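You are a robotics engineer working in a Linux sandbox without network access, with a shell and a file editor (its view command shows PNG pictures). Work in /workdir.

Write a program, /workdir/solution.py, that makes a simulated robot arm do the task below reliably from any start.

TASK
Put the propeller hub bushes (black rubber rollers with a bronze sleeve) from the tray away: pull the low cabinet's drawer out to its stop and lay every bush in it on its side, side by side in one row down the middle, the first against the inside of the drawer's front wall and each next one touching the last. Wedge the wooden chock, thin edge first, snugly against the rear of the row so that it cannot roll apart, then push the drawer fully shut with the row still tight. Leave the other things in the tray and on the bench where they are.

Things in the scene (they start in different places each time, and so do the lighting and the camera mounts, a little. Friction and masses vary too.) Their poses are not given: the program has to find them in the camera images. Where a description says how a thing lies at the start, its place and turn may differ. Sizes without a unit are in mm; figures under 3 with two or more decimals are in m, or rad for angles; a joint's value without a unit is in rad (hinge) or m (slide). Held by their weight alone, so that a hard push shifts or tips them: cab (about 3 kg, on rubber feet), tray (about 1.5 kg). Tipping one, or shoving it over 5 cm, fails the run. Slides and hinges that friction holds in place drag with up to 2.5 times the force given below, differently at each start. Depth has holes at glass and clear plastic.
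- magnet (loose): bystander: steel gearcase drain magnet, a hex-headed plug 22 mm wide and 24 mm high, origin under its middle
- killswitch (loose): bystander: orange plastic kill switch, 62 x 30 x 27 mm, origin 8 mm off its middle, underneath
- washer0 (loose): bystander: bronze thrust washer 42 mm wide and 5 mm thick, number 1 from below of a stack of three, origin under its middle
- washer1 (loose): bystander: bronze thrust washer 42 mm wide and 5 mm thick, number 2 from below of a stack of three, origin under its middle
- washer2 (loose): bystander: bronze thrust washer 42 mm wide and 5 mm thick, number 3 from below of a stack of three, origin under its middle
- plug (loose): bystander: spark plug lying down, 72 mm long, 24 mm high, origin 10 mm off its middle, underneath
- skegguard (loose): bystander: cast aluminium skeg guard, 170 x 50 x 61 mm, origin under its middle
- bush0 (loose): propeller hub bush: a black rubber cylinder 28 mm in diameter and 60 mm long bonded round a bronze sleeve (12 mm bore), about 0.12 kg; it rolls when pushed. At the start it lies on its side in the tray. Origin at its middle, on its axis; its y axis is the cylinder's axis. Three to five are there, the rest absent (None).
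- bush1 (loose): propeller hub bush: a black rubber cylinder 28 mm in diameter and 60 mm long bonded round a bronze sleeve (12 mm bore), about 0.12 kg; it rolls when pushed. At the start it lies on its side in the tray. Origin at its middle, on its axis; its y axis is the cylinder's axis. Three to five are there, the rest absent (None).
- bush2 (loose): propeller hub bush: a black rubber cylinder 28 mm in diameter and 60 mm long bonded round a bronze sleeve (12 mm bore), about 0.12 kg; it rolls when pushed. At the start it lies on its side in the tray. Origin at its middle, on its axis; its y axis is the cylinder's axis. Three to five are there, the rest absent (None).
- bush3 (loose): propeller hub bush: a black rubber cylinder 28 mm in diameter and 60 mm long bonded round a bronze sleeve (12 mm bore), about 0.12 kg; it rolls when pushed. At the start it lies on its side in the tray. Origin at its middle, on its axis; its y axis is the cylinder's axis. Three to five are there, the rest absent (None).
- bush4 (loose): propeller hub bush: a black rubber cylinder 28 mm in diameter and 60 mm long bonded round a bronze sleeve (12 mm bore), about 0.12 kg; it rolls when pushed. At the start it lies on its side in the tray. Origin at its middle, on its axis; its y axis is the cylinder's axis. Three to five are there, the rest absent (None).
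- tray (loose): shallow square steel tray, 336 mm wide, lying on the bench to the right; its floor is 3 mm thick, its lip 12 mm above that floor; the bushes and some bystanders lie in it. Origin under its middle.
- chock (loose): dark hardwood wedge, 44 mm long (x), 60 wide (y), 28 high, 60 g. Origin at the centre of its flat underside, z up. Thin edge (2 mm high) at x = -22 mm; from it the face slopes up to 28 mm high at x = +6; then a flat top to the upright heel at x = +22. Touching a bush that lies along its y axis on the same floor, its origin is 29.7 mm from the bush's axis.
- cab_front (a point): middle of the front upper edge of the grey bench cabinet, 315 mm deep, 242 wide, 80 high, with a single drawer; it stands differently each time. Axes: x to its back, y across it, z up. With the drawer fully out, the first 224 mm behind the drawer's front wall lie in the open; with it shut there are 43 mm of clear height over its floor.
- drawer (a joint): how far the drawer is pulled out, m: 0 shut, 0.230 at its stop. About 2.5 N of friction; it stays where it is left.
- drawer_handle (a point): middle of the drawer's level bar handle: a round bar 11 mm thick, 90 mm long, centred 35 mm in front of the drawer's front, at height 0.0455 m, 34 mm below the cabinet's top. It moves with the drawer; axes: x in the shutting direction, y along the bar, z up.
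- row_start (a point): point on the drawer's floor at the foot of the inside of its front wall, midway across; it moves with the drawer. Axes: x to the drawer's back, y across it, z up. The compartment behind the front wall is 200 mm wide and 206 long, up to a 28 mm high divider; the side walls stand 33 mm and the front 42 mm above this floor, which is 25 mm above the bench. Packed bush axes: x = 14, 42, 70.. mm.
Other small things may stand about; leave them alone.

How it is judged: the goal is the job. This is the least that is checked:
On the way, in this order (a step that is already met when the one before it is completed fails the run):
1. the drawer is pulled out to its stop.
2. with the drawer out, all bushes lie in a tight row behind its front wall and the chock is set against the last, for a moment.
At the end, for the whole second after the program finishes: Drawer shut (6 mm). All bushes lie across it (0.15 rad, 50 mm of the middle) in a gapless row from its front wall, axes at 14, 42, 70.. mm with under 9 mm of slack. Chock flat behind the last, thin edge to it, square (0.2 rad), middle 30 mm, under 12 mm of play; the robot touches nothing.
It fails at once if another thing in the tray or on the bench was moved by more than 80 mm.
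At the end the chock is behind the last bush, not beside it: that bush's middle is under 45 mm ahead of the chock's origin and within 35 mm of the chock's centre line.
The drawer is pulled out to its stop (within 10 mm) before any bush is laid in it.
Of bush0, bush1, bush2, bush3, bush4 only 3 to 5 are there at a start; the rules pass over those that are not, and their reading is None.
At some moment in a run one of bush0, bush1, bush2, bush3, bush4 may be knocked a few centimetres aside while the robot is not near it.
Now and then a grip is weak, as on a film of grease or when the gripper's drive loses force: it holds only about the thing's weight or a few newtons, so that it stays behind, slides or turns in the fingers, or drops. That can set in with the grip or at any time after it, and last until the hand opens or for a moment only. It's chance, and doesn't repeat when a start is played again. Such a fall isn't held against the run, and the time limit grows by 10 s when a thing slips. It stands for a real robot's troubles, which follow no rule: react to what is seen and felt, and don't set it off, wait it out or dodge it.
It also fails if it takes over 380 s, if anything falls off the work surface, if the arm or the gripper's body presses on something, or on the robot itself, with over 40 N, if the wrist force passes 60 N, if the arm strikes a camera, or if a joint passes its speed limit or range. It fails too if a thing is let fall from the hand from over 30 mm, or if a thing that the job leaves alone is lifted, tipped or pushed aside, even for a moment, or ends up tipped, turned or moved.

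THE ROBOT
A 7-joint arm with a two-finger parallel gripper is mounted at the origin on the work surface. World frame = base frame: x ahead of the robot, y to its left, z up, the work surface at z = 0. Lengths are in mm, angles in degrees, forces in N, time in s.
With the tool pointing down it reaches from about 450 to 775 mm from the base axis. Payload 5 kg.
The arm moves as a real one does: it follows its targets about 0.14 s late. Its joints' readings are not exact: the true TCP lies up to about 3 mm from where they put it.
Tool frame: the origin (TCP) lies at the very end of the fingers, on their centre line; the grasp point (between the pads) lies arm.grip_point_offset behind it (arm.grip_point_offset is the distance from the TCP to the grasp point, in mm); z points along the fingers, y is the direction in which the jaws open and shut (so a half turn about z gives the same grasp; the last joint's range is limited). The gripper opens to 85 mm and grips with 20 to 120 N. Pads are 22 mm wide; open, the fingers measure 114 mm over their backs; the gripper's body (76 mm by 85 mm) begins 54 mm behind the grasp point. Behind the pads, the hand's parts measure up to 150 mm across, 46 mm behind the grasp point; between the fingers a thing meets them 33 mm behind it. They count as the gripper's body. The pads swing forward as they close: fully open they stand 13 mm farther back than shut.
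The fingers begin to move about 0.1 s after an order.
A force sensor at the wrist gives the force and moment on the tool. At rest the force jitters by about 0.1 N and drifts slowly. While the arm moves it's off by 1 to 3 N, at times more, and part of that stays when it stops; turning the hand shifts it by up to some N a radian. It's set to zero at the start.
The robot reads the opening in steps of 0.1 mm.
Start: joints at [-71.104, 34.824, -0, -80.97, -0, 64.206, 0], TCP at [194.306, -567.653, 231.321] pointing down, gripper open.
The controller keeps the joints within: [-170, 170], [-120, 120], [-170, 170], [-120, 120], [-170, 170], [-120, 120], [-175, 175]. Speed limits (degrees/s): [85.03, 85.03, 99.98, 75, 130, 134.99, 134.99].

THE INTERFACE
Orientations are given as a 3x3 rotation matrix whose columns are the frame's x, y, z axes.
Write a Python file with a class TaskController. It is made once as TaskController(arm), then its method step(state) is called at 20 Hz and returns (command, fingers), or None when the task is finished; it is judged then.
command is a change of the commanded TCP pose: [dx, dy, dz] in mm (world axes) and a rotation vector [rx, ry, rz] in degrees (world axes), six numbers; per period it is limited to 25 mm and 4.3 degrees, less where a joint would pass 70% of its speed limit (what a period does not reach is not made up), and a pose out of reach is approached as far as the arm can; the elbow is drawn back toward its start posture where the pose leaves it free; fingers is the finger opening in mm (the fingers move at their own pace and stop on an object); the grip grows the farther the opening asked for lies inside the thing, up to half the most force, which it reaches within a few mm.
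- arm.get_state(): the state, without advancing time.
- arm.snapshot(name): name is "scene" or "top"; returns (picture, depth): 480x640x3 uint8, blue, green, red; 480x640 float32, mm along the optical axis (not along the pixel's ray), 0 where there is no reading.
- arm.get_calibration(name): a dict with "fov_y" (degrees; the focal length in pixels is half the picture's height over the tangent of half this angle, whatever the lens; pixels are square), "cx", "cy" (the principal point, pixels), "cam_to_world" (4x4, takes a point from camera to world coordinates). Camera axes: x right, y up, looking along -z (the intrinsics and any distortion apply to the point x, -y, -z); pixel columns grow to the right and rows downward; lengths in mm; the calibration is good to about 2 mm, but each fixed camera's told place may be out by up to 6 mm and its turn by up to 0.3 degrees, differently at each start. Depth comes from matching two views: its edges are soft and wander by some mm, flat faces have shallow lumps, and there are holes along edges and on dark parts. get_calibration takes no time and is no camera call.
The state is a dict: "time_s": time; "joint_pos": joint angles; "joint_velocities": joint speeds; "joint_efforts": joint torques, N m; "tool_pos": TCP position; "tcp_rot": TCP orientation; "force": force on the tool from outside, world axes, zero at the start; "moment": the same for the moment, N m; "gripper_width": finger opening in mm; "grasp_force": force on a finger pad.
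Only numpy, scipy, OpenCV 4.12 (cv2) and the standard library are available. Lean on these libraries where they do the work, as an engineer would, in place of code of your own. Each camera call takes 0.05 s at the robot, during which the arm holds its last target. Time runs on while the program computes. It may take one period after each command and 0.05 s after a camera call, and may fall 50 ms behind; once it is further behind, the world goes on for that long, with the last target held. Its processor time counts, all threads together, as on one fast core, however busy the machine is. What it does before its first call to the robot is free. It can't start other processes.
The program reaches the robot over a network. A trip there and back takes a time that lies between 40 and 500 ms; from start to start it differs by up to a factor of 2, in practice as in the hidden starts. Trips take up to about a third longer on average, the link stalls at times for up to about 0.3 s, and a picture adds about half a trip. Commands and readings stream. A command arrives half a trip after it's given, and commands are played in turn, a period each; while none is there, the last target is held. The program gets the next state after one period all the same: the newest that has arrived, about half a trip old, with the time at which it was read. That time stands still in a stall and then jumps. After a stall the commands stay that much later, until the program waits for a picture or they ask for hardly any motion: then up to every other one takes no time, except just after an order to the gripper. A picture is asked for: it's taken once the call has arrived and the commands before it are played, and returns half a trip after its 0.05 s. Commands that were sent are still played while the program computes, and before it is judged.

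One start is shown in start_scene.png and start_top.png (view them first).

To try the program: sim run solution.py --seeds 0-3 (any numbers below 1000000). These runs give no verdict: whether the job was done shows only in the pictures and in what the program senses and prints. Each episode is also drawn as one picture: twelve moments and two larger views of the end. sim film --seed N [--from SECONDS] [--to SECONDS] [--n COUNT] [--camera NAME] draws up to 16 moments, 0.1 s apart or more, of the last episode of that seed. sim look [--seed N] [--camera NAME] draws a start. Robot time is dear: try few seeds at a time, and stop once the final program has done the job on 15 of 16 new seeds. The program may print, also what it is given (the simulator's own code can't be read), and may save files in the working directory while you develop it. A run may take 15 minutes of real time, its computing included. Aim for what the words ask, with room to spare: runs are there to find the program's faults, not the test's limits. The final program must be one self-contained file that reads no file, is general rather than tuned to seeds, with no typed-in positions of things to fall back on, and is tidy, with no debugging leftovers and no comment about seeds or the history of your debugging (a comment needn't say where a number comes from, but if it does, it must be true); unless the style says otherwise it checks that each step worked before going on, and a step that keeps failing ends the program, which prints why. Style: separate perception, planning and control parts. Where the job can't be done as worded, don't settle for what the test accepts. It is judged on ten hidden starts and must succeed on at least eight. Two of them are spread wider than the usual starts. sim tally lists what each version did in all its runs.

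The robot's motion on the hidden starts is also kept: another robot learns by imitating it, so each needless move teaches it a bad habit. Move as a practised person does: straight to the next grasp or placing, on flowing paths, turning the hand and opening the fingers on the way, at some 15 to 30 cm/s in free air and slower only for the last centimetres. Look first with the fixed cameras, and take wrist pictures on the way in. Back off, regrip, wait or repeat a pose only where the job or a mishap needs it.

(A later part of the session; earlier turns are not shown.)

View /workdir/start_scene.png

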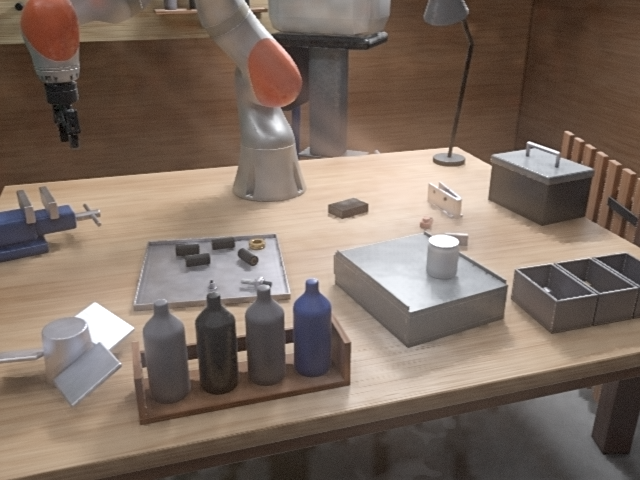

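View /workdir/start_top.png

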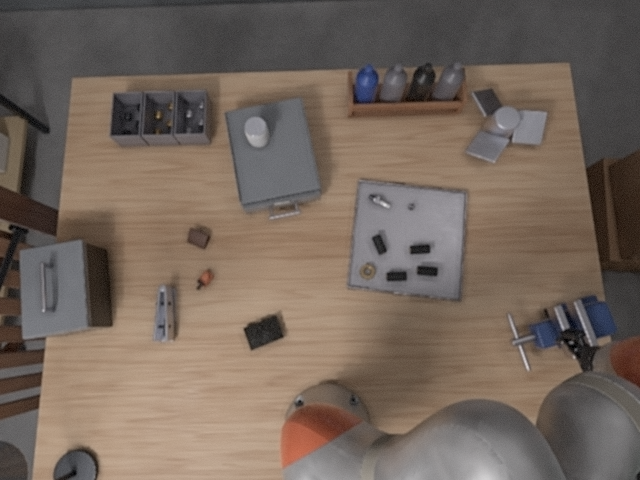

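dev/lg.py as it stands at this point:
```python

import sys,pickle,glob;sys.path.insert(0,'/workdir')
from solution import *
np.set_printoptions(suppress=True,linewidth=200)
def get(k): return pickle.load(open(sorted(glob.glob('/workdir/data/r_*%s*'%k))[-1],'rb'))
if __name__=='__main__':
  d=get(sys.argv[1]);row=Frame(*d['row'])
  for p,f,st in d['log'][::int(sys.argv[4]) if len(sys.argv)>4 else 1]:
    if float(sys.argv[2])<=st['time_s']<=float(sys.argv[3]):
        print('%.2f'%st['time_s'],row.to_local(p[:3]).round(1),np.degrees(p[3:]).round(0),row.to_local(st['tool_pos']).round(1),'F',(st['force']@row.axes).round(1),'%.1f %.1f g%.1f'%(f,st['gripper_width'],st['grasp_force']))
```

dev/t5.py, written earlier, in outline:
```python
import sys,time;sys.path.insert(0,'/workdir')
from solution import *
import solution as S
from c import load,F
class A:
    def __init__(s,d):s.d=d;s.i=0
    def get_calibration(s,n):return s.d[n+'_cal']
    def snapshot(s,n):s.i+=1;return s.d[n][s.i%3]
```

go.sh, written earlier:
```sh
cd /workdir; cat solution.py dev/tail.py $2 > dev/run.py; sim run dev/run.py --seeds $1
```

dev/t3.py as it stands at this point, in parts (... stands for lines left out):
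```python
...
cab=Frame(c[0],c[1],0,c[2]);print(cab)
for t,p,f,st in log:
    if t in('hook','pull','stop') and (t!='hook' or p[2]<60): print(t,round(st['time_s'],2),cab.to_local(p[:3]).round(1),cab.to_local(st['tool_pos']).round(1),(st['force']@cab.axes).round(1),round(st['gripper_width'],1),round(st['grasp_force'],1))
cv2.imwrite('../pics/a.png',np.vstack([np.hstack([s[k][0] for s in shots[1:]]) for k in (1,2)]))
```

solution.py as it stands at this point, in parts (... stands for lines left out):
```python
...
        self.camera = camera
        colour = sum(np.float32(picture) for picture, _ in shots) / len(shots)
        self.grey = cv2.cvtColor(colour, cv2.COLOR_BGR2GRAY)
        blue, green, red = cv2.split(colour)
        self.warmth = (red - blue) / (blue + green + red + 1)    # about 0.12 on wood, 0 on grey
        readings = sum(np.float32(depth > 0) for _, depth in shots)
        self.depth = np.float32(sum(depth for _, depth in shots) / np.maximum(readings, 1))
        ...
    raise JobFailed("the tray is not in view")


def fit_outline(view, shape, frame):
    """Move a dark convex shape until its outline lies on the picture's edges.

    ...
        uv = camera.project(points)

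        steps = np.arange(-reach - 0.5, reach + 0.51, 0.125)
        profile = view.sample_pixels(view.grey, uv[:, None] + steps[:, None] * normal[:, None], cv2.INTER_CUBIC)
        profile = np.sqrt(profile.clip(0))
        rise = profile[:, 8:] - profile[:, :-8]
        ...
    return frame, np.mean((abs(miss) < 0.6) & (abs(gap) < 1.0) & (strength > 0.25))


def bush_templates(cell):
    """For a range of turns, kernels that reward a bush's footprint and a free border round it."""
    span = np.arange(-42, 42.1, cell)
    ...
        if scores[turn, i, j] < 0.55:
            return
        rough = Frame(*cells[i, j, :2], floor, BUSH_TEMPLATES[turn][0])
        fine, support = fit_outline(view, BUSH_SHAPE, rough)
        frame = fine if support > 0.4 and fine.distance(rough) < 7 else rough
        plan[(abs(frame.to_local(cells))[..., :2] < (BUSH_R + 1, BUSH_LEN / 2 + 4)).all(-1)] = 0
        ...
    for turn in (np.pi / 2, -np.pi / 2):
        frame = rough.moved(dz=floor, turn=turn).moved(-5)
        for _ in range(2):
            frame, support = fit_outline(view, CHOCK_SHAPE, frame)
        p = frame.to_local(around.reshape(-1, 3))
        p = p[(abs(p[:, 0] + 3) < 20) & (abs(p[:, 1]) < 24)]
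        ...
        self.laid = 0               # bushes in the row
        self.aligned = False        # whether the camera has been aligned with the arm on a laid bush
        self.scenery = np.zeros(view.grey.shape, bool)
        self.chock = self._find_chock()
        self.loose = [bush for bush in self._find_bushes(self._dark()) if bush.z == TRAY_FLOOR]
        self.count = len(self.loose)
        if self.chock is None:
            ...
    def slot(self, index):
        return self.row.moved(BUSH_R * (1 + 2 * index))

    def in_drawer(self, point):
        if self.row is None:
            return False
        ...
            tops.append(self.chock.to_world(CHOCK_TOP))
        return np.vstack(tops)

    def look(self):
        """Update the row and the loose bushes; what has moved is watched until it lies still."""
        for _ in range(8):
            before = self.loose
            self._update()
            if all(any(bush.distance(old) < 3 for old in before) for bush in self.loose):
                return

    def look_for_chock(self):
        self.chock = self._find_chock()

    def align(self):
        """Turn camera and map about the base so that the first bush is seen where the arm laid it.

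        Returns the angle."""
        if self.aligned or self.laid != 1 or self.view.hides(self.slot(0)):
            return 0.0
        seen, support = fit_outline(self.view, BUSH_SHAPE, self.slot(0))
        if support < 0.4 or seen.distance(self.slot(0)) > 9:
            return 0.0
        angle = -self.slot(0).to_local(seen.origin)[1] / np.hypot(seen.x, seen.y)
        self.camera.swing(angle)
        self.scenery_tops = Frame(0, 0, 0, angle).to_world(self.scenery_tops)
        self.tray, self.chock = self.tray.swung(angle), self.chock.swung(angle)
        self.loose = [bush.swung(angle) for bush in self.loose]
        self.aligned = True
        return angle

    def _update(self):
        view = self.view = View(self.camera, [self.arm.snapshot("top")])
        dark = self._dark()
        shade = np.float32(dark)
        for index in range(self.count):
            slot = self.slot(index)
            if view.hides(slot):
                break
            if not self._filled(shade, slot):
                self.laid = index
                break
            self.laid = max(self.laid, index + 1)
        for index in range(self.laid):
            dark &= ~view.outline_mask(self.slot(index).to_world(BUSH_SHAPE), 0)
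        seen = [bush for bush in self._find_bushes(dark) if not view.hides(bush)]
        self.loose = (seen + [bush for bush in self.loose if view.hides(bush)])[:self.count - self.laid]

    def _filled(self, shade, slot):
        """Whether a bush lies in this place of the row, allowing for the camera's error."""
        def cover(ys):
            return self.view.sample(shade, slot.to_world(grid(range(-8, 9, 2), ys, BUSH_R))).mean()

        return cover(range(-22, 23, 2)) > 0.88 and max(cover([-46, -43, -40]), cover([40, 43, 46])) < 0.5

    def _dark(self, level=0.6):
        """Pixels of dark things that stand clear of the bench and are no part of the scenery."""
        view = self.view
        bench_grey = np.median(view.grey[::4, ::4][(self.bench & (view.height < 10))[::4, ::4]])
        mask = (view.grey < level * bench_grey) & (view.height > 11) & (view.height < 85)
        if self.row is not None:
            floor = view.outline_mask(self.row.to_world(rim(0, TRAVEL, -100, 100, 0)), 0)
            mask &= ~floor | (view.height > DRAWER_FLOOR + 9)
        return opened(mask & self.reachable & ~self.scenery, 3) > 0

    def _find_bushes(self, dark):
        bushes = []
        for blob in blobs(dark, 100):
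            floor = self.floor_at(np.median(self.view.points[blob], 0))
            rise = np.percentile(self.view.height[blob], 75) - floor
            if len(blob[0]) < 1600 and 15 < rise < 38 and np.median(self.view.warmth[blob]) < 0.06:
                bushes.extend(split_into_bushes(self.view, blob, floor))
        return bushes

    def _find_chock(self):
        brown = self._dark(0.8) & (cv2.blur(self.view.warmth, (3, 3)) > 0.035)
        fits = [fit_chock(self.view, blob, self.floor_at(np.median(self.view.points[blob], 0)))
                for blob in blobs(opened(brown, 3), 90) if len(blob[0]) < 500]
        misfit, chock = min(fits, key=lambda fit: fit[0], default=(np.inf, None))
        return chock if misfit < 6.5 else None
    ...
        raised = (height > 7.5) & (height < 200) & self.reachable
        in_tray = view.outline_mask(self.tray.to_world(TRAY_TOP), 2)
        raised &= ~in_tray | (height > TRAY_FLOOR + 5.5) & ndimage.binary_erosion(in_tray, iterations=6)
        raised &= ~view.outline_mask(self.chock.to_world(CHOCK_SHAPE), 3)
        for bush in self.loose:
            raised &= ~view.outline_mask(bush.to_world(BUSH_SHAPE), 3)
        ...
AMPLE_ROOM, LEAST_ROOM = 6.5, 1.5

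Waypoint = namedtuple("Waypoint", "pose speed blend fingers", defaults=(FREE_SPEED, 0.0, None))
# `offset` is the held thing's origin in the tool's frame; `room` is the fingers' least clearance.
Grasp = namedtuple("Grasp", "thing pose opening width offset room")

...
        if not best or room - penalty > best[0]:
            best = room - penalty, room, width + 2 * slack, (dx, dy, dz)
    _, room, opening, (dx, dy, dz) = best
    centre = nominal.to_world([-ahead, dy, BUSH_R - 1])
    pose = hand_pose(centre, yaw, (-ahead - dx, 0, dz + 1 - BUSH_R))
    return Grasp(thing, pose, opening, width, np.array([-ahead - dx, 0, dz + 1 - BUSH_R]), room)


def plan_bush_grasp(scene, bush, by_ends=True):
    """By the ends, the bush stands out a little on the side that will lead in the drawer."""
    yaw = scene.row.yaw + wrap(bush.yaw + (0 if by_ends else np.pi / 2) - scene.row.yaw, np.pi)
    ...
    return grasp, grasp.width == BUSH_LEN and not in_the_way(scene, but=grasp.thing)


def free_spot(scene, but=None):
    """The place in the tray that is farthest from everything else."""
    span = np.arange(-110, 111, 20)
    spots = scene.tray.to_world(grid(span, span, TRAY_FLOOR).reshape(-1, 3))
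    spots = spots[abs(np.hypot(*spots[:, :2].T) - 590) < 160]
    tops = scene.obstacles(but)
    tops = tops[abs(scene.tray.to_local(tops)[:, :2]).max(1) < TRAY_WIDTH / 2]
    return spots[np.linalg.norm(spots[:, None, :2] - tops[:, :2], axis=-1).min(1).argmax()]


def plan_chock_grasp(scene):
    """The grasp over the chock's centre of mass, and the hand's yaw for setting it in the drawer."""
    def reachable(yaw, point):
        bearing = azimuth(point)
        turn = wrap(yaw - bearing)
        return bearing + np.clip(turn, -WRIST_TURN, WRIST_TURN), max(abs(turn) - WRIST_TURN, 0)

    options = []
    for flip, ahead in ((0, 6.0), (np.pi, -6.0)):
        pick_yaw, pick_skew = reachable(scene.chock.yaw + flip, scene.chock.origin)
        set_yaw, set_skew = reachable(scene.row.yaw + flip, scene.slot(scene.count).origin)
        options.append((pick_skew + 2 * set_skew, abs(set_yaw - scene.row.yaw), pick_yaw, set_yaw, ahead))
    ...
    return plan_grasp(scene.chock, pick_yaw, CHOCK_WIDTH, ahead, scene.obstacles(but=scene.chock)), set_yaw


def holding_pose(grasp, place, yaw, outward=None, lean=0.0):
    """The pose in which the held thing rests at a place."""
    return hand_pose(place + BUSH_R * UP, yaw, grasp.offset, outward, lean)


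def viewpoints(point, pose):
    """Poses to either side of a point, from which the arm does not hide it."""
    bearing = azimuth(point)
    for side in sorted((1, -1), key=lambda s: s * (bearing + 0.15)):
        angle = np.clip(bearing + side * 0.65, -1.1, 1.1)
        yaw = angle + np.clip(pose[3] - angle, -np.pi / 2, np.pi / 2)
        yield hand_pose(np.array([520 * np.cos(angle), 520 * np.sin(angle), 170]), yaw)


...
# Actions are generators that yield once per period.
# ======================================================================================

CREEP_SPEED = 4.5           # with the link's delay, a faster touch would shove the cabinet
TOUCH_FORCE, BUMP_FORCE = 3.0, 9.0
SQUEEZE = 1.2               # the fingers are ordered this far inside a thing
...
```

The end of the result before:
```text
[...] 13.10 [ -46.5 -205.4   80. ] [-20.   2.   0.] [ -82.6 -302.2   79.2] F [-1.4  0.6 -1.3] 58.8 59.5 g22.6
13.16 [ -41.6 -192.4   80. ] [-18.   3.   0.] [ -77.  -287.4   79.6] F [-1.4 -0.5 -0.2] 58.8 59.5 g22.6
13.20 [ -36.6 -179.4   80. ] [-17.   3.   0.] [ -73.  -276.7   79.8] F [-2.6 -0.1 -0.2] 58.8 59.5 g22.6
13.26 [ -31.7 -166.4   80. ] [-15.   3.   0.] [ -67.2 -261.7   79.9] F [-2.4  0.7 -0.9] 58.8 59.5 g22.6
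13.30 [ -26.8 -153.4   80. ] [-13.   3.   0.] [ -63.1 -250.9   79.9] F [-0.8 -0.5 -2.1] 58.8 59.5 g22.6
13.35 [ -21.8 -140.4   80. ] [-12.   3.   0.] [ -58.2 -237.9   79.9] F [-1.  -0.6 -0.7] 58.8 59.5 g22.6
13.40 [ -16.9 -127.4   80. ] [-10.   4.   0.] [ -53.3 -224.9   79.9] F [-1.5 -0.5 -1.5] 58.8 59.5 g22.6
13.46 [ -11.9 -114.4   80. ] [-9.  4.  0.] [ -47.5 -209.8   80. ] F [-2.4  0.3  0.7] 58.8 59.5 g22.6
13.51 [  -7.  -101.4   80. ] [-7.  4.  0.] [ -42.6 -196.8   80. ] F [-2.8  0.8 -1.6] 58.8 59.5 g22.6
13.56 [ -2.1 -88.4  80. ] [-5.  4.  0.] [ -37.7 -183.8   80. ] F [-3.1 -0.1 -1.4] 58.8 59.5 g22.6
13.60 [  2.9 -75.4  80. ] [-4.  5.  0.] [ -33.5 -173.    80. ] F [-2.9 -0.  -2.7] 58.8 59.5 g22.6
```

```bash
cd /workdir/dev; cat > t6.py <<'E'
from lg import *
from t5 import draw
class A:
    def __init__(s,d):s.d=d;s.i=-1
    def get_calibration(s,n):return s.d['cal']
    def snapshot(s,n):s.i+=1;p,z=s.d['shots'][s.i][2];return p,np.float32(z)/10
def replay(d,show):
    import time
    a=A(d);sc=Scene(a);sc.row=Frame(*d['row']);ims=[]
    while a.i+1<len(d['shots']):
        t=time.process_time();sc._update();t=time.process_time()-t;sc.align();v=sc.view
        print(a.i,'t=%.1f'%d['log'][min(d['shots'][a.i][0],len(d['log'])-1)][2]['time_s'],'%.3f'%t,sc.laid,[(round(b.x,1),round(b.y,1),round(np.degrees(b.yaw)),round(fit_outline(v,BUSH_SHAPE,b)[1],2)) for b in sc.loose])
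        if a.i in show:
            k=3;im=d['shots'][a.i][2][0].copy();m=sc._dark();im[m]=im[m]+(40,0,0);im=cv2.resize(im,None,fx=k,fy=k,interpolation=cv2.INTER_CUBIC)
            for b in sc.loose:draw(sc,v,b.to_world(BUSH_SHAPE),im,k,(0,255,0))
            for i in range(sc.laid):draw(sc,v,sc.slot(i).to_world(BUSH_SHAPE),im,k,(0,255,255))
            ims.append(im[140*k:330*k,190*k:510*k])
    if len(ims)%2:ims.append(ims[0]*0)
    if ims:cv2.imwrite('../pics/a.png',np.vstack([np.hstack(ims[i:i+2]) for i in range(0,len(ims),2)]))
    return sc
if __name__=='__main__': replay(get(sys.argv[1]),[int(x) for x in sys.argv[2:]])
E
python3 t6.py '' 3 4 5 6 7 8 | sed 's/np.float64//g'
```

View /workdir/pics/a.png

```text
3 t=8.4 0.173 0 [((600.2), (-176.2), 77, (0.63)), ((566.3), (-271.0), -78, (0.78)), ((546.9), (-362.5), 27, (0.58)), ((419.6), (-241.5), -39, (0.66))]
4 t=11.5 0.132 0 [((599.8), (-175.9), 77, (0.71)), ((566.3), (-271.0), -78, (0.66)), ((546.9), (-362.5), 27, (0.48)), ((419.6), (-241.5), -39, (0.15))]
5 t=16.8 0.131 0 [((599.0), (-175.6), 77, (0.63)), ((567.1), (-271.0), -78, (0.49)), ((547.7), (-362.3), 29, (0.53))]
6 t=19.9 0.062 1 [((599.0), (-175.6), 77, (0.17)), ((567.1), (-271.0), -78, (0.07)), ((547.7), (-362.3), 29, (0.62))]
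7 t=24.6 0.096 1 [((565.9), (-271.2), -77, (0.71)), ((549.9), (-365.4), 30, (0.35))]
8 t=24.6 0.096 1 [((565.6), (-271.7), -76, (0.59)), ((546.7), (-361.3), 28, (0.72))]
9 t=24.6 0.096 1 [((566.9), (-271.4), -77, (0.66)), ((547.5), (-362.1), 28, (0.67))]
10 t=28.5 0.023 2 [((566.9), (-271.4), -77, (0.12)), ((547.5), (-362.1), 28, (0.27))]
11 t=33.7 0.022 2 [((566.9), (-271.4), -77, (0.12)), ((547.5), (-362.1), 28, (0.25))]
```

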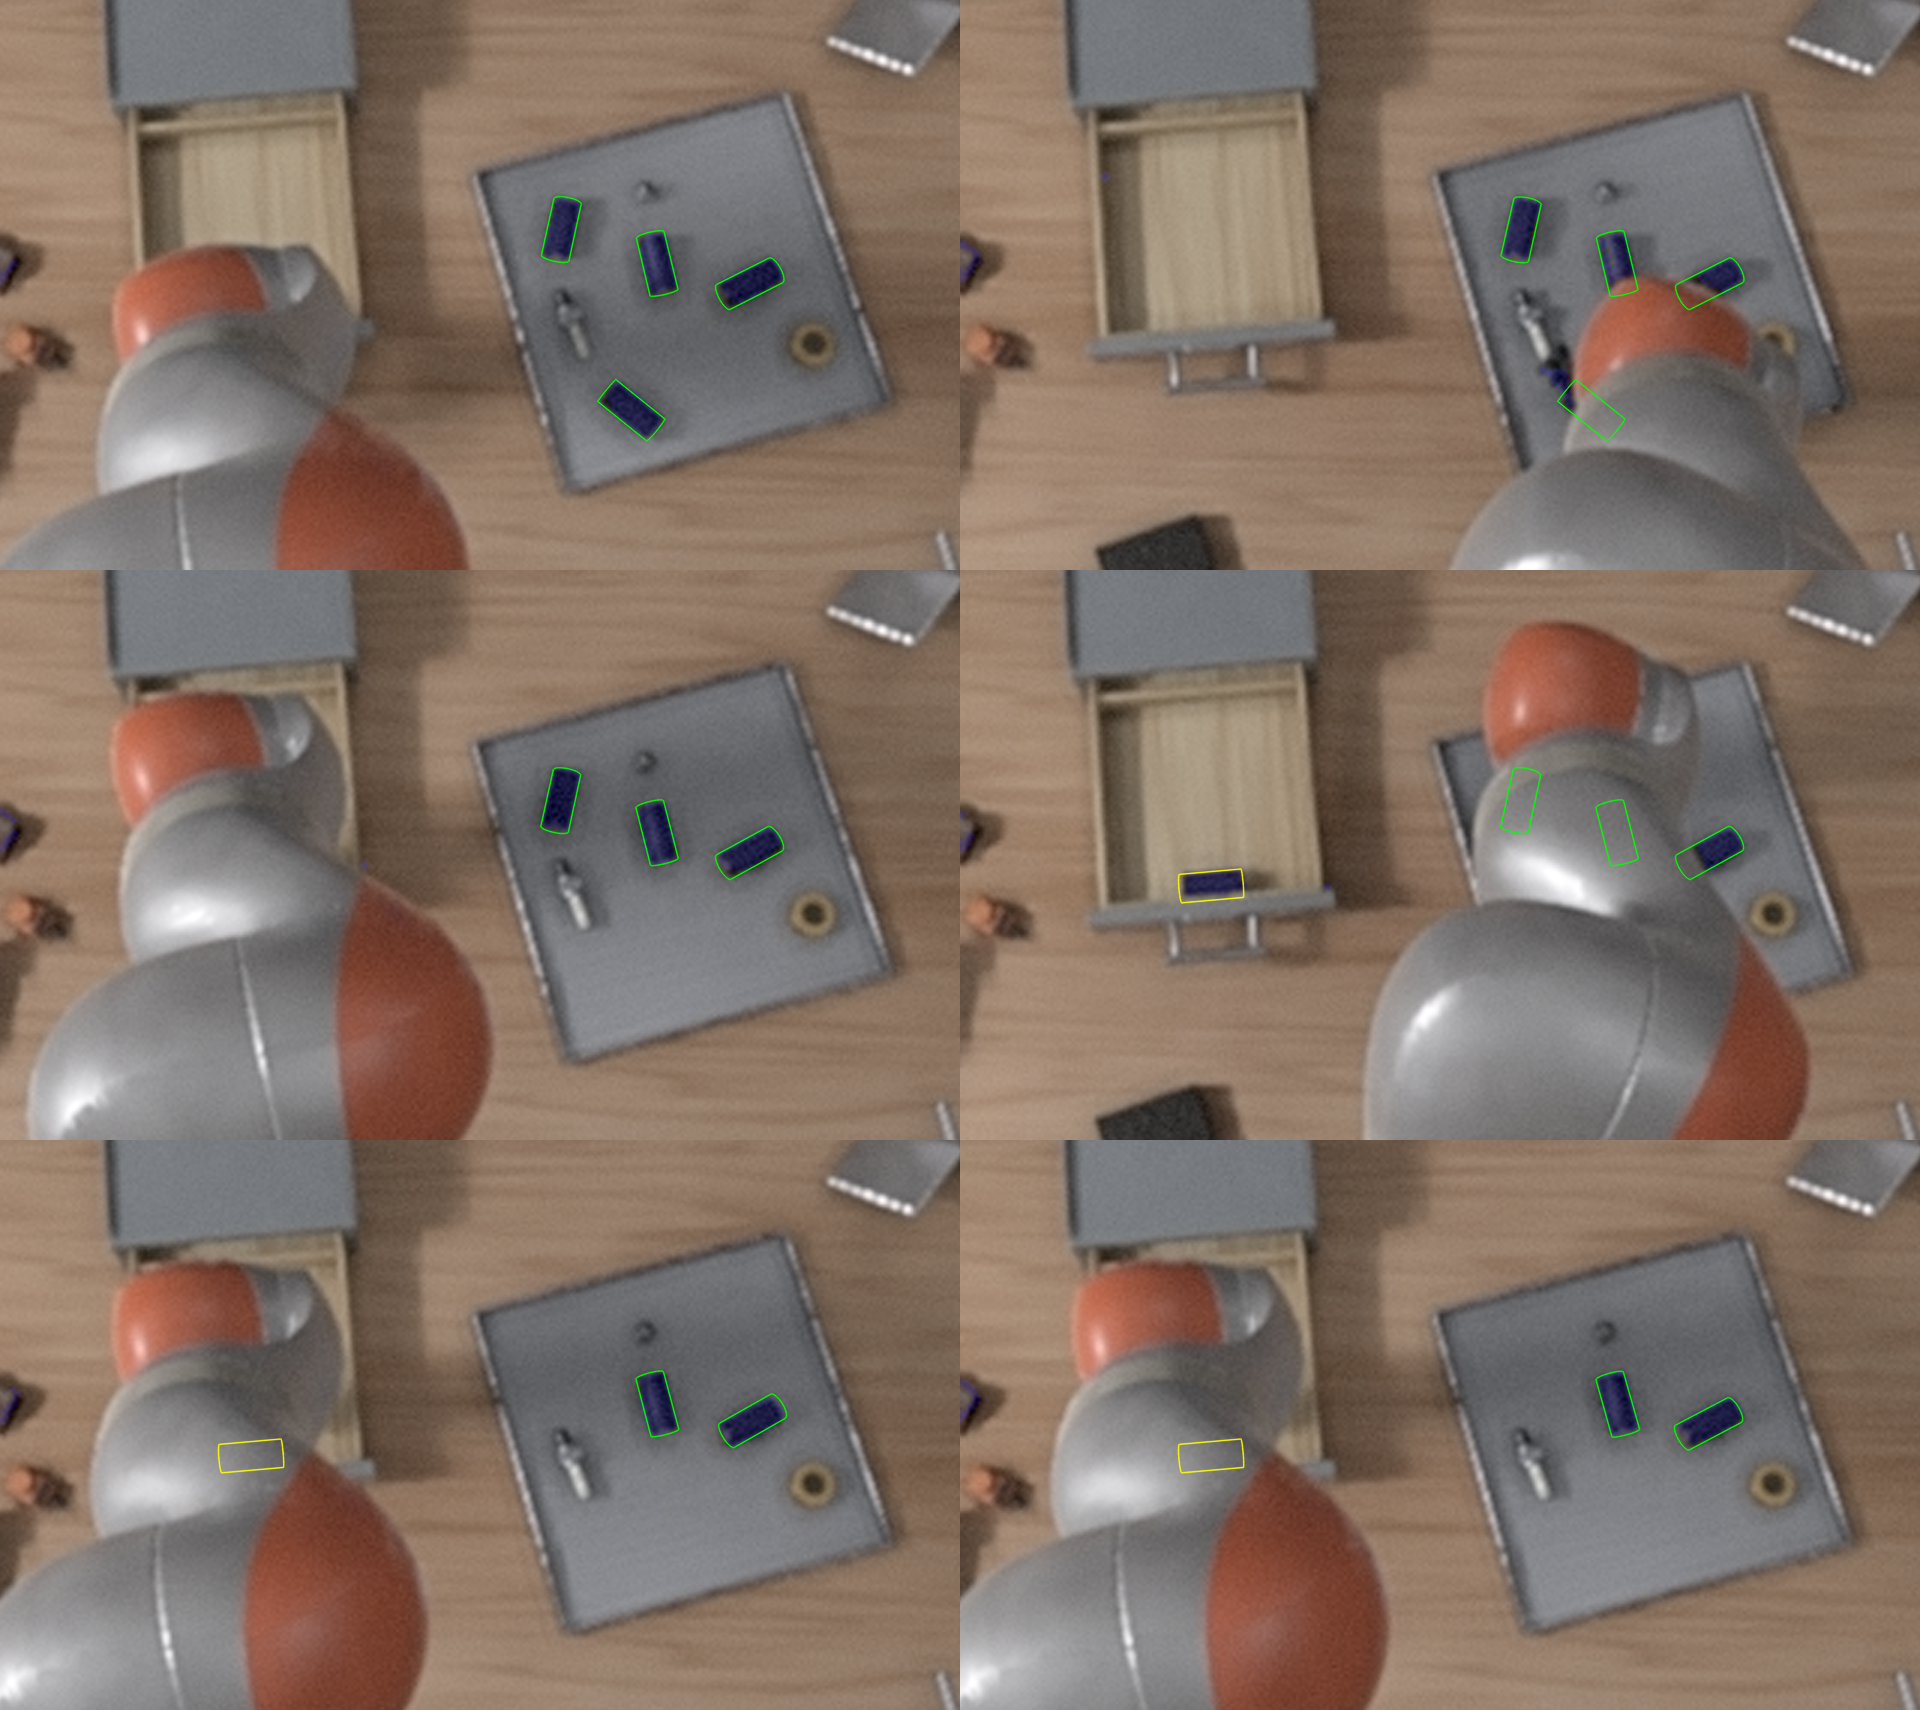

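```bash
cd /workdir; cat > dev/ed.py <<'E'
import re
P='/workdir/solution.py'
s=open(P).read()
def rep(a,b):
    global s
    assert s.count(a)==1,(s.count(a),a)
    s=s.replace(a,b)
def between(a,b,new):
    global s
    assert s.count(a)==1,(s.count(a),a)
    i=s.index(a);j=s.index(b,i)
    s=s[:i]+new+s[j:]
def save(): open(P,'w').write(s)
E
cd dev; python3 - <<'E'
from ed import *
rep("""        blue, green, red = cv2.split(colour)
        self.warmth = (red - blue) / (blue + green + red + 1) ""","""        self.blue, green, red = cv2.split(colour)
        self.warmth = (red - self.blue) / (self.blue + green + red + 1) """)
rep("def fit_outline(view, shape, frame):","def fit_outline(view, image, shape, frame):")
rep("view.sample_pixels(view.grey, uv[","view.sample_pixels(image, uv[")
rep("def bush_templates(cell):",'''def fit_bush(view, frame):
    """In the blue channel the bronze sleeve is about as dark as the rubber."""
    return fit_outline(view, view.blue, BUSH_SHAPE, frame)


def bush_templates(cell):''')
rep("fine, support = fit_outline(view, BUSH_SHAPE, rough)","fine, support = fit_bush(view, fit_bush(view, rough)[0])")
rep("fit_outline(view, CHOCK_SHAPE, frame)","fit_outline(view, view.grey, CHOCK_SHAPE, frame)")
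between("    def look(self):","    def _dark(self",'''    def look(self):
        """Update the row and the loose bushes; what has moved is watched until it lies still."""
        for _ in range(8):
            before = self.loose
            self._update()
            if all(any(bush.distance(old) < 4 for old in before) for bush in self.loose):
                return

    def look_at_cabinet(self):
        view = View(self.camera, [self.arm.snapshot("top") for _ in range(2)])
        self.cabinet = find_cabinet(view)
        self.drawer_out = find_bar(view, self.cabinet)

    def chock_is_seated(self):
        if self.chock is None or self.laid < self.count:
            return False
        play, aside, _ = self.seat().to_local(self.chock.origin)
        return abs(play) < 4 and abs(aside) < 10 and abs(wrap(self.chock.yaw - self.row.yaw)) < 0.1

    def align(self):
        """Turn camera and map about the base so that the first bush is seen where the arm laid it.

        Returns the angle."""
        if self.aligned or self.laid != 1 or self.view.hides(self.slot(0)):
            return 0.0
        slot, ys = self.slot(0), np.arange(-42, 42.1, 0.25)
        profile = self.view.sample(self.view.blue, slot.to_world(grid(range(-4, 9), ys, BUSH_R))).mean(0)
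        slope = ndimage.gaussian_filter1d(np.sqrt(profile), 6, order=1)
        right, left = ys[slope.argmin()], ys[slope.argmax()]
        if abs(left - right - BUSH_LEN) > 5:
            return 0.0
        angle = -(left + right) / 2 / np.hypot(slot.x, slot.y)
        self.camera.swing(angle)
        self.scenery_tops = Frame(0, 0, 0, angle).to_world(self.scenery_tops)
        self.tray, self.chock = self.tray.swung(angle), self.chock.swung(angle)
        self.loose = [bush.swung(angle) for bush in self.loose]
        self.aligned = True
        return angle

    def _update(self):
        view = self.view = View(self.camera, [self.arm.snapshot("top")])
        dark = self._dark()
        shade = np.float32(dark)
        for index in range(self.count):
            if view.hides(self.slot(index)):
                break
            if not self._filled(shade, self.slot(index)):
                self.laid = index
                break
            self.laid = max(self.laid, index + 1)

        row = [self.slot(index) for index in range(self.laid)]
        loose = [bush for bush in self.loose if all(bush.distance(slot) > BUSH_R for slot in row)]
        hidden = [bush for bush in loose if view.hides(bush)]
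        still = [bush for bush in loose if bush not in hidden and self._still_there(shade, bush)]
        for bush in row + still:
            dark &= ~view.outline_mask(bush.to_world(BUSH_SHAPE), 0)
        moved = [bush for bush in self._find_bushes(dark) if not view.hides(bush)]
        self.loose = (still + moved + hidden)[:self.count - self.laid]

    def _cover(self, shade, frame, ys):
        return self.view.sample(shade, frame.to_world(grid(range(-7, 9, 2), ys, BUSH_R))).mean()

    def _filled(self, shade, slot):
        """Whether a bush lies in this place of the row, allowing for the camera's error."""
        beside = max(self._cover(shade, slot, ys) for ys in ([-46, -43, -40], [40, 43, 46]))
        return self._cover(shade, slot, range(-22, 23, 2)) > 0.85 and beside < 0.5

    def _still_there(self, shade, bush):
        if self._cover(shade, bush, range(-22, 23, 2)) < 0.7:
            return False
        seen, support = fit_bush(self.view, bush)
        return support > 0.4 and seen.distance(bush) < 2.5 and abs(seen.yaw - bush.yaw) < 0.07

''')
rep("self.chock = self._find_chock()\n        self.loose","self.chock = self.find_chock()\n        self.loose")
rep("def _find_chock(self):","def find_chock(self):")
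rep("""    def in_drawer(self""","""    def seat(self):
        \"\"\"Where the chock belongs.\"\"\"
        return self.slot(self.count - 1).moved(CHOCK_TO_BUSH)

    def in_drawer(self""")
rep("""        raised &= ~view.outline_mask(self.chock""","""        dark_and_low = (height > 4) & (view.grey < 0.5 * np.median(view.grey[self.bench])) & ~in_tray
        raised = ndimage.binary_dilation(raised, iterations=4, mask=raised | dark_and_low)
        raised &= ~view.outline_mask(self.chock""")
between("def plan_chock_grasp","def holding_pose",'''def plan_chock_grasp(scene):
    """A grasp over the chock's centre of mass, with the tool's x axis towards its heel.

    In the narrow sector that the last joint cannot turn to, the closing pads square the chock up."""
    bearing = azimuth(scene.chock.origin)
    yaw = bearing + np.clip(wrap(scene.chock.yaw - bearing), -WRIST_TURN, WRIST_TURN)
    return plan_grasp(scene.chock, yaw, CHOCK_WIDTH, 6.0, scene.obstacles(but=scene.chock))


''')
between("    centre = nominal.to_world","def plan_bush_grasp",'''    offset = np.array([-ahead - dx, 0, dz + 1 - BUSH_R])
    pose = hand_pose(nominal.to_world([-ahead, dy, BUSH_R - 1]), yaw, offset)
    return Grasp(thing, pose, opening, width, offset, room)


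''')
rep("# `offset` is the held thing's origin in the tool's frame; `room` is the fingers' least clearance.",
    "# `offset` is the held thing's middle in the tool's frame; `room` is the fingers' least clearance.")
between("CREEP_SPEED = 4.5","class TaskController",'''CREEP_SPEED = 5.0           # with the link's delay, a faster touch would shove the cabinet
CREEP_LEAD = 2.0            # how far a creeping command may run ahead of the last reading
TOUCH_FORCE, BUMP_FORCE = 3.0, 9.0
SQUEEZE = 1.1               # the fingers are ordered this far inside a thing
PAD_SWING = 0.7             # the hand rises this much as the pads close, or they press the thing down
HOOK_OPENING, HOOK_GAP, HOOK_DEPTH = 26.0, 13.5, 6.5
FINGER_HALF_WIDTH = 11.0
MAX_MISHAPS = 8


class Hand:
    """Moves the hand and keeps track of what it feels."""

    def __init__(self, state):
        self.state = state
        self.forces = deque([state["force"]] * 16, maxlen=16)
        self.fresh = True
        self.pose = np.r_[state["tool_pos"], azimuth(state["tcp_rot"][:, 0]), 0, 0]
        self.fingers = state["gripper_width"]
        self.holding = False

    def sense(self, state):
        self.fresh = state["time_s"] > self.state["time_s"]
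        self.state = state
        if self.fresh:
            self.forces.append(state["force"])

    def usual_force(self):
        """The force of half a second ago: the sensor's drift and any steady drag."""
        return np.median(list(self.forces)[:-3], 0)

    def lost(self):
        """Whether the fingers have closed up on the place of the thing they held."""
        return self.holding and self.state["gripper_width"] < self.fingers + 0.3 and self.state["grasp_force"] < 1

    def pause(self, seconds):
        for _ in range(round(seconds / PERIOD)):
            yield

    def follow(self, waypoints, acceleration=ACCELERATION, bump=BUMP_FORCE):
        """Play a path.  Returns "done", or stops early with "bumped" or "lost"."""
        played = [self.pose]
        for pose, fingers in trajectory(self.pose, waypoints, acceleration):
            self.pose = pose
            self.fingers = self.fingers if fingers is None else fingers
            played.append(pose)
            yield
            if self.lost():
                yield from self._brake(played[-1] - played[-2])
                return "lost"
            under_way = np.linalg.norm(self.state["tool_pos"] - played[0][:3]) > 3 and len(played) > 8
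            if under_way and np.linalg.norm(self.forces[-1]) > np.linalg.norm(self.usual_force()) + bump:
                yield from self._back_to_contact(played)
                return "bumped"
        return "done"

    def touch(self, direction, distance, force=TOUCH_FORCE):
        """Creep until something resists, and stay there.  Returns whether anything did."""
        end = self.pose[:3] @ direction + distance
        for _ in range(int(4 * distance / CREEP_SPEED / PERIOD) + 20):
            reached, ordered = self.state["tool_pos"] @ direction, self.pose[:3] @ direction
            arrived = np.linalg.norm(self.state["tool_pos"] - self.pose[:3]) < 2 * CREEP_LEAD
            if arrived and (self.usual_force() - self.forces[-1]) @ direction > force:
                self.pose = shifted(self.pose, direction * (reached - ordered))
                return True
            if self.lost() or reached > end - 1:
                break
            if ordered < min(end, reached + CREEP_LEAD):
                self.pose = shifted(self.pose, direction * CREEP_SPEED * PERIOD)
            yield
        return False

    def close_on(self, width):
        self.fingers = width - SQUEEZE
        self.pose = shifted(self.pose, PAD_SWING * UP)
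        yield from self.pause(0.1)

    def open_to(self, opening):
        self.holding, self.fingers = False, opening
        yield from self.pause(0.1)

    def await_fingers(self):
        widths = deque(maxlen=2)
        for _ in range(30):
            yield
            if self.fresh:
                widths.append(self.state["gripper_width"])
            if len(widths) == 2 and np.ptp(widths) < 0.25 and abs(widths[-1] - self.fingers) < 5:
                return

    def grips(self):
        """Wait for the closing fingers to stop, and tell whether they have stopped on the thing."""
        yield from self.await_fingers()
        self.holding = 0.25 < self.state["gripper_width"] - self.fingers < 5
        return self.holding

    def _brake(self, velocity):
        for share in (0.8, 0.6, 0.4, 0.2):
            self.pose = self.pose + share * velocity * (1, 1, velocity[2] > 0, 1, 1, 1)
            yield

    def _back_to_contact(self, played):
        """Retrace the path to just before the point at which the force was felt."""
        recent = np.array(played[-20:])
        felt = np.linalg.norm(recent[:, :3] - self.state["tool_pos"], axis=1).argmin()
        goal = recent[max(felt - 1, 0)]
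        periods = int(np.linalg.norm((goal - self.pose) * POSE_SCALE) / 8) + 1
        for pose in np.linspace(self.pose, goal, periods + 1)[1:]:
            self.pose = pose
            yield
        yield from self.pause(0.8)


class Job:
    """The steps of the task, each checked before the next, and the ways out of mishaps."""

    def __init__(self, scene, hand):
        self.scene, self.hand = scene, hand
        self.chock_home = scene.chock
        self.chocked = False
        self.mishaps = 0

    def run(self):
        scene = self.scene
        while scene.row is None:
            yield from self.open_drawer()
        while not self.chocked:
            if scene.laid == scene.count:
                yield from self.set_chock()
            elif scene.in_drawer(scene.chock.origin):
                yield from self.take_chock_out()
            else:
                yield from self.put_bush_away()
        yield from self.shut_drawer()
        print(f"Done: {scene.count} bushes laid and chocked, drawer shut.")

    def mishap(self, what):
        print(f"{self.hand.state['time_s']:.1f} s: {what}")
        self.mishaps += 1
        if self.mishaps > MAX_MISHAPS:
            raise JobFailed(f"too many mishaps, the last: {what}")

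    # ---- the drawer ----

    def open_drawer(self):
        """Hook the bar loosely, so that it can slide in the fingers, and pull until the stop is felt."""
        scene, hand = self.scene, self.hand
        cabinet, inward = scene.cabinet, scene.cabinet.axes[:, 0]

        def at_bar(out, lean=0.0):
            bar = cabinet.to_world([-BAR_TO_CABINET - out, 0, BAR_Z])
            return hand_pose(bar, cabinet.yaw - np.pi / 2, (0, 0, -HOOK_DEPTH), inward[:2], lean)

        start = scene.drawer_out if scene.drawer_out > 5 else 0.0
        leans = (-0.14, -0.1, -0.05, 0, 0, 0, 0)    # at first away from the cabinet, to clear its top
        poses = [at_bar(*stage) for stage in zip(np.linspace(start, max(TRAVEL - 4, start), 7), leans)]
        result = yield from hand.follow(arc(hand.pose, poses[0], HOOK_OPENING))
        if result == "done":
            hand.fingers = HOOK_GAP
            yield from hand.pause(0.15)
            result = yield from hand.follow([Waypoint(pose, 170.0, 15.0) for pose in poses[1:]], 350.0, bump=14.0)
        if result == "done" and (yield from hand.touch(-inward, 11.0)):
            axis = hand_axis(hand.pose)
            slack = (hand.state["gripper_width"] / 2 - BAR_R) / axis[2]
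            bar = cabinet.to_local(hand.pose[:3] + HOOK_DEPTH * axis)[0] + slack
            if abs(bar + BAR_TO_CABINET + TRAVEL) < 8:
                scene.row = cabinet.moved(bar + BAR_TO_ROW, dz=DRAWER_FLOOR)
                hand.pose = shifted(hand.pose, inward * slack)
                yield
                scene.look()
                return
        self.mishap("the drawer's stop was not felt")
        yield from self.withdraw(viewpoints(cabinet.origin, hand.pose)[0])
        scene.look_at_cabinet()

    def shut_drawer(self):
        """Push on the bar with the side of the fingers, braking gently so that the row stays tight."""
        row, hand = self.scene.row, self.hand
        inward = row.axes[:, 0]

        def at_bar(pushed):
            bar = row.to_world([pushed - BAR_TO_ROW, 0, BAR_Z - DRAWER_FLOOR])
            return hand_pose(bar, row.yaw, (FINGER_HALF_WIDTH + BAR_R, 0, -10), inward[:2])

        if (yield from hand.follow(arc(hand.pose, at_bar(-9), 12.0))) != "done":
            raise JobFailed("the hand met something on its way to the handle")
        push = [Waypoint(at_bar(3), 25.0)] + [Waypoint(at_bar(x), 100.0, 10.0) for x in np.linspace(3, TRAVEL - 4, 7)[1:]]
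        felt = (yield from hand.follow(push, 130.0, bump=14.0)) == "bumped" or (yield from hand.touch(inward, 12.0))
        pushed = TRAVEL + (hand.pose[:3] - at_bar(TRAVEL)[:3]) @ inward
        away = shifted(hand.pose, -20 * inward)
        yield from hand.follow([Waypoint(away, NEAR_SPEED, 15.0), Waypoint(above(away), UPRIGHT_SPEED)], bump=np.inf)
        if not felt or pushed < TRAVEL - 5:
            raise JobFailed(f"the drawer was not felt to shut, after a push of {pushed:.0f} mm")

    # ---- taking and leaving things ----

    def take(self, grasp):
        """Grip a thing, looking at the drawer while the fingers close.  Returns whether it is held."""
        hand = self.hand
        if (yield from hand.follow(arc(hand.pose, grasp.pose, grasp.opening))) != "done":
            return False
        yield from hand.close_on(grasp.width)
        self.scene.look()
        return (yield from hand.grips())

    def release(self, opening):
        """Let go, looking at the rest of the bench while the fingers open."""
        yield from self.hand.open_to(opening)
        self.scene.look()

    def lower(self, pose, then=(0, 0, 0)):
        """Carry the held thing down to a pose and, without a halt, on by a short level shift.

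        It may touch down a little early if it has slid in the fingers."""
        hand = self.hand
        pose = shifted(pose, PAD_SWING * UP)
        path = arc(hand.pose, pose, slow_for=30.0)[:-1] + [Waypoint(above(pose, pose[2] + 8), NEAR_SPEED)]
        result = yield from hand.follow(path + [Waypoint(pose, 40.0, 2.0), Waypoint(shifted(pose, then), 30.0)])
        return "done" if result == "bumped" and np.linalg.norm(hand.pose[:3] - pose[:3]) < 15 else result

    def set_aside(self, grasp, place):
        """Put the held thing down out of the way, and find it again."""
        hand = self.hand
        result = yield from self.lower(shifted(holding_pose(grasp, place, azimuth(place)), 2.5 * UP))
        if result == "bumped":
            raise JobFailed("there is no way to put down what the hand holds")
        if result == "done":
            yield from hand.touch(-UP, 6.0)
        yield from self.find_again(grasp.opening)

    def withdraw(self, pose):
        path = [Waypoint(above(self.hand.pose), UPRIGHT_SPEED, BLEND), Waypoint(pose)]
        yield from self.hand.follow(path, bump=np.inf)

    def find_again(self, opening):
        """Open the hand and move the arm aside until every bush and the chock are accounted for."""
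        scene, hand = self.scene, self.hand
        yield from hand.open_to(opening)
        yield from hand.pause(0.2)
        for pose in viewpoints(hand.pose[:3], hand.pose):
            yield from self.withdraw(pose)
            scene.look()
            scene.chock = scene.chock or scene.find_chock()
            if scene.chock and scene.laid + len(scene.loose) == scene.count:
                return
        if not scene.chock:
            raise JobFailed("the chock is nowhere to be seen standing upright")
        if scene.laid < scene.count and not scene.loose:
            raise JobFailed("a bush is nowhere to be seen lying within reach")

    # ---- the bushes ----

    def put_bush_away(self):
        scene, hand = self.scene, self.hand
        if not scene.loose:
            self.mishap("a bush is missing")
            return (yield from self.find_again(hand.fingers))
        grasp, direct = plan_bush_move(scene, hand.pose)
        scene.loose.remove(grasp.thing)
        if not (yield from self.take(grasp)):
            self.mishap("missed a bush")
            yield from self.find_again(grasp.opening)
        elif not direct:
            self.mishap("a bush has to be set aside first")
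            yield from self.set_aside(grasp, free_spot(scene))
        elif in_the_way(scene):
            self.mishap("the row has been disturbed")
            scene.loose.append(grasp.thing)
            yield from self.release(grasp.opening)
        else:
            error = grasp.thing.swung(scene.align()).origin - grasp.thing.origin
            error = hand_rotation(grasp.pose).inv().apply(error)[0]
            yield from self.lay_bush(grasp._replace(offset=grasp.offset + (error, 0, 0)))

    def lay_bush(self, grasp):
        """Lower a bush just behind its place and move it up to the wall or the row until it touches."""
        scene, hand = self.scene, self.hand
        slot, inward = scene.slot(scene.laid), scene.row.axes[:, 0]
        doubt = 3.0 if scene.aligned else 5.0
        lean = 0.1 if scene.laid == 0 else 0.0      # keeps the knuckles off the front wall
        pose = holding_pose(grasp, slot.to_world([doubt + 4, 0, 1.2]), slot.yaw, inward[:2], lean)
        result = yield from self.lower(pose, -4 * inward)
        if result == "bumped":
            self.mishap("a bush met something on its way")
            return (yield from self.set_aside(grasp, free_spot(scene)))
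        felt = result == "done" and (yield from hand.touch(-inward, (hand.pose - pose)[:3] @ inward + doubt + 12))
        if hand.lost() or result == "lost":
            self.mishap("a bush slipped from the fingers")
            return (yield from self.find_again(grasp.opening))
        if not felt:
            self.mishap("a bush was not felt to touch; the next picture of the row decides")
        scene.laid += 1
        yield from self.release(BUSH_LEN + 16)

    # ---- the chock ----

    def take_chock(self):
        """Returns the grasp, or None after a miss."""
        scene = self.scene
        grasp = plan_chock_grasp(scene)
        if grasp.room < 0:
            raise JobFailed("there is no room for the fingers round the chock")
        scene.chock = None
        if (yield from self.take(grasp)):
            return grasp
        self.mishap("missed the chock")
        yield from self.find_again(grasp.opening)

    def take_chock_out(self):
        self.mishap("the chock is in the way of the row")
        grasp = yield from self.take_chock()
        if grasp:
            yield from self.set_aside(grasp, self.chock_home.origin)

    def set_chock(self):
        """Stand the chock on the floor behind the row and slide it in until the row resists."""
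        scene, hand = self.scene, self.hand
        grasp = yield from self.take_chock()
        if not grasp:
            return
        if scene.laid < scene.count:
            self.mishap("the row has been disturbed")
            scene.chock = grasp.thing
            return (yield from self.release(grasp.opening))

        inward, run_in = scene.row.axes[:, 0], 12.0
        standing = holding_pose(grasp, scene.seat().to_world([run_in, 0, 0]), scene.row.yaw)
        result = yield from self.lower(shifted(standing, 2 * UP))
        if result == "bumped":
            self.mishap("the chock met something on its way")
            return (yield from self.set_aside(grasp, self.chock_home.origin))
        if result == "done" and (yield from self.stand_chock(grasp, standing)):
            gliding = shifted(hand.pose, 0.4 * UP)
            path = [Waypoint(gliding, 30.0), Waypoint(shifted(gliding, (3.5 - run_in) * inward), 30.0)]
            felt = (yield from hand.follow(path)) == "done" and (yield from hand.touch(-inward, 11.0, force=4.0))
            if felt and not hand.lost():
                self.chocked = True
                yield from hand.open_to(CHOCK_WIDTH + 14)
                return (yield from hand.pause(0.2))
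        self.mishap("the chock slipped from the fingers" if hand.lost() else "the chock was not felt to seat")
        yield from self.find_again(grasp.opening)
        self.chocked = scene.chock_is_seated()

    def stand_chock(self, grasp, standing):
        """Feel for the floor.  If it is not where it should be, let the chock settle and grip it anew."""
        hand = self.hand
        felt = yield from hand.touch(-UP, hand.pose[2] - standing[2] + 3.5)
        if hand.lost():
            return False
        if felt and hand.pose[2] < standing[2] + 4:
            return True
        self.mishap("the chock has shifted in the fingers")
        yield from hand.open_to(grasp.opening)
        yield from hand.await_fingers()
        yield from hand.follow([Waypoint(standing, 30.0)], bump=np.inf)
        yield from hand.close_on(grasp.width)
        return (yield from hand.grips())


''')
between("def viewpoints","\n\n# =====",'''def viewpoints(point, pose):
    """Poses to either side of a point, from which the arm does not hide it; the inner one first."""
    bearing = azimuth(point)
    angles = np.clip(bearing + np.array([-0.65, 0.65]) * (1 if bearing > -0.15 else -1), -1.1, 1.1)
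    return [hand_pose(np.array([520 * np.cos(a), 520 * np.sin(a), 170]), a + np.clip(pose[3] - a, -2, 2))
            for a in angles]
''')
between("def free_spot","    span =",'''def free_spot(scene):
    """The place in the tray that is farthest from everything else."""
''')
rep("tops = scene.obstacles(but)\n","tops = scene.obstacles()\n")
save()
E
sed -i 's/fit_outline(v,BUSH_SHAPE,b)/fit_bush(v,b)/' t5.py t6.py; python3 t5.py | sed 's/np.float64//g';python3 t6.py '' | sed 's/np.float64//g';  bash go.sh 0-1 <(echo "MAX_MISHAPS=2")
```

```text
3 t=8.4 0.089 0 [((599.4), (-175.7), 77, (0.63)), ((567.0), (-271.4), -78, (0.78)), ((547.1), (-362.2), 27, (0.58)), ((419.5), (-242.0), -40, (0.66))]
4 t=11.5 0.103 0 [((599.4), (-175.7), 77, (0.69)), ((567.0), (-271.4), -78, (0.69)), ((547.1), (-362.2), 27, (0.48)), ((419.5), (-242.0), -40, (0.1))]
5 t=16.8 0.046 0 [((599.4), (-175.7), 77, (0.61)), ((567.0), (-271.4), -78, (0.47)), ((547.1), (-362.2), 27, (0.53))]
6 t=19.9 0.061 1 [((600.2), (-172.9), 77, (0.12)), ((568.2), (-268.8), -78, (0.1)), ((548.8), (-359.7), 27, (0.6))]
7 t=24.6 0.088 1 [((568.2), (-268.8), -78, (0.73)), ((548.9), (-360.1), 26, (0.4))]
8 t=24.6 0.028 1 [((568.2), (-268.8), -78, (0.64)), ((548.9), (-360.1), 26, (0.72))]
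9 t=24.6 0.028 1 [((568.2), (-268.8), -78, (0.69)), ((548.9), (-360.1), 26, (0.65))]
10 t=28.5 0.023 2 [((568.2), (-268.8), -78, (0.15)), ((548.9), (-360.1), 26, (0.3))]
11 t=33.7 0.023 2 [((568.2), (-268.8), -78, (0.08)), ((548.9), (-360.1), 26, (0.27))]
seed 0: ran (58.75 s, 0.25 s of it while the program computed)
  peaks (forces smoothed over 0.04 s; joint_speed as a share of its limit): {'wrist_N': 29.18, 'joint_speed': 0.54}
  printed:
     7.1 touch [-1.  -0.1 -0. ] d=11.0 hit=True after 3.2 (1.5s) w=13.5 g=4.3
     15.0 touch [-1.  -0.1 -0. ] d=13.0 hit=True after 3.6 (1.4s) w=59.4 g=27.9
     align 0.25 deg
     22.9 touch [-1.  -0.1 -0. ] d=11.0 hit=True after -2.7 (0.2s) w=59.4 g=28.6
    27.9 s: a bush slipped from the fingers
     look9 laid 2 loose 1 -> 2 [0.0, 92.2]
     37.0 touch [-1.  -0.1 -0. ] d=11.0 hit=True after 2.4 (1.1s) w=59.4 g=28.2
     45.6 touch [-1.  -0.1 -0. ] d=11.0 hit=True after -0.7 (0.4s) w=59.4 g=28.2
     51.9 touch [-0. -0. -1.] d=6.2 hit=True after -3.9 (0.3s) w=59.4 g=29.9
    52.2 s: the chock has shifted in the fingers
     54.2 touch [-1.  -0.1 -0. ] d=11.0 hit=False after 11.2 (2.9s) w=59.4 g=29.8
    57.0 s: the chock was not felt to seat
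    Stopped: too many mishaps, the last: the chock was not felt to seat.
    /workdir/data/r_223777324.pkl n 4 cab 715 150 row dx 2.1 peaks [11.0, 5.0, 12.0, 4.0, 2.0, 33.0, 1.0]
seed 1: ran (58.83 s, 0.38 s of it while the program computed)
  peaks (forces smoothed over 0.04 s; joint_speed as a share of its limit): {'wrist_N': 19.83, 'joint_speed': 0.57}
  printed:
     7.0 touch [-1.  -0.3 -0. ] d=11.0 hit=True after 3.1 (1.6s) w=13.5 g=4.1
     14.4 touch [-1.  -0.3 -0. ] d=13.0 hit=True after 4.7 (1.6s) w=59.4 g=29.6
     21.8 touch [-1.  -0.3 -0. ] d=13.0 hit=True after 1.1 (0.8s) w=59.4 g=27.9
     29.3 touch [-1.  -0.3 -0. ] d=13.0 hit=True after 4.9 (1.6s) w=59.4 g=27.9
     37.9 touch [-1.  -0.3 -0. ] d=13.0 hit=True after 5.1 (1.6s) w=59.4 g=28.2
     47.0 touch [-1.  -0.3 -0. ] d=13.0 hit=True after -2.4 (0.2s) w=59.4 g=27.4
    50.8 s: the row has been disturbed
    50.9 s: a bush is missing
    Stopped: a bush is nowhere to be seen lying within reach.
    /workdir/data/r_223767425.pkl n 5 cab 701 114 row dx 2.2 peaks [10.0, 8.0, 8.0, 8.0, 9.0, 9.0]
seed 0 drawn, picture: /workdir/pics/film_18_0.png
seed 1 drawn, picture: /workdir/pics/film_18_1.png
2 run
Traceback (most recent call last):
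  File "/workdir/dev/t5.py", line 17, in <module>
    gs=[plan_bush_grasp(sc,b) for b in sc.loose];g,yaw=plan_chock_grasp(sc);t2=time.process_time()-t2
                                                 ^^^^^
ValueError: too many values to unpack (expected 2)
```

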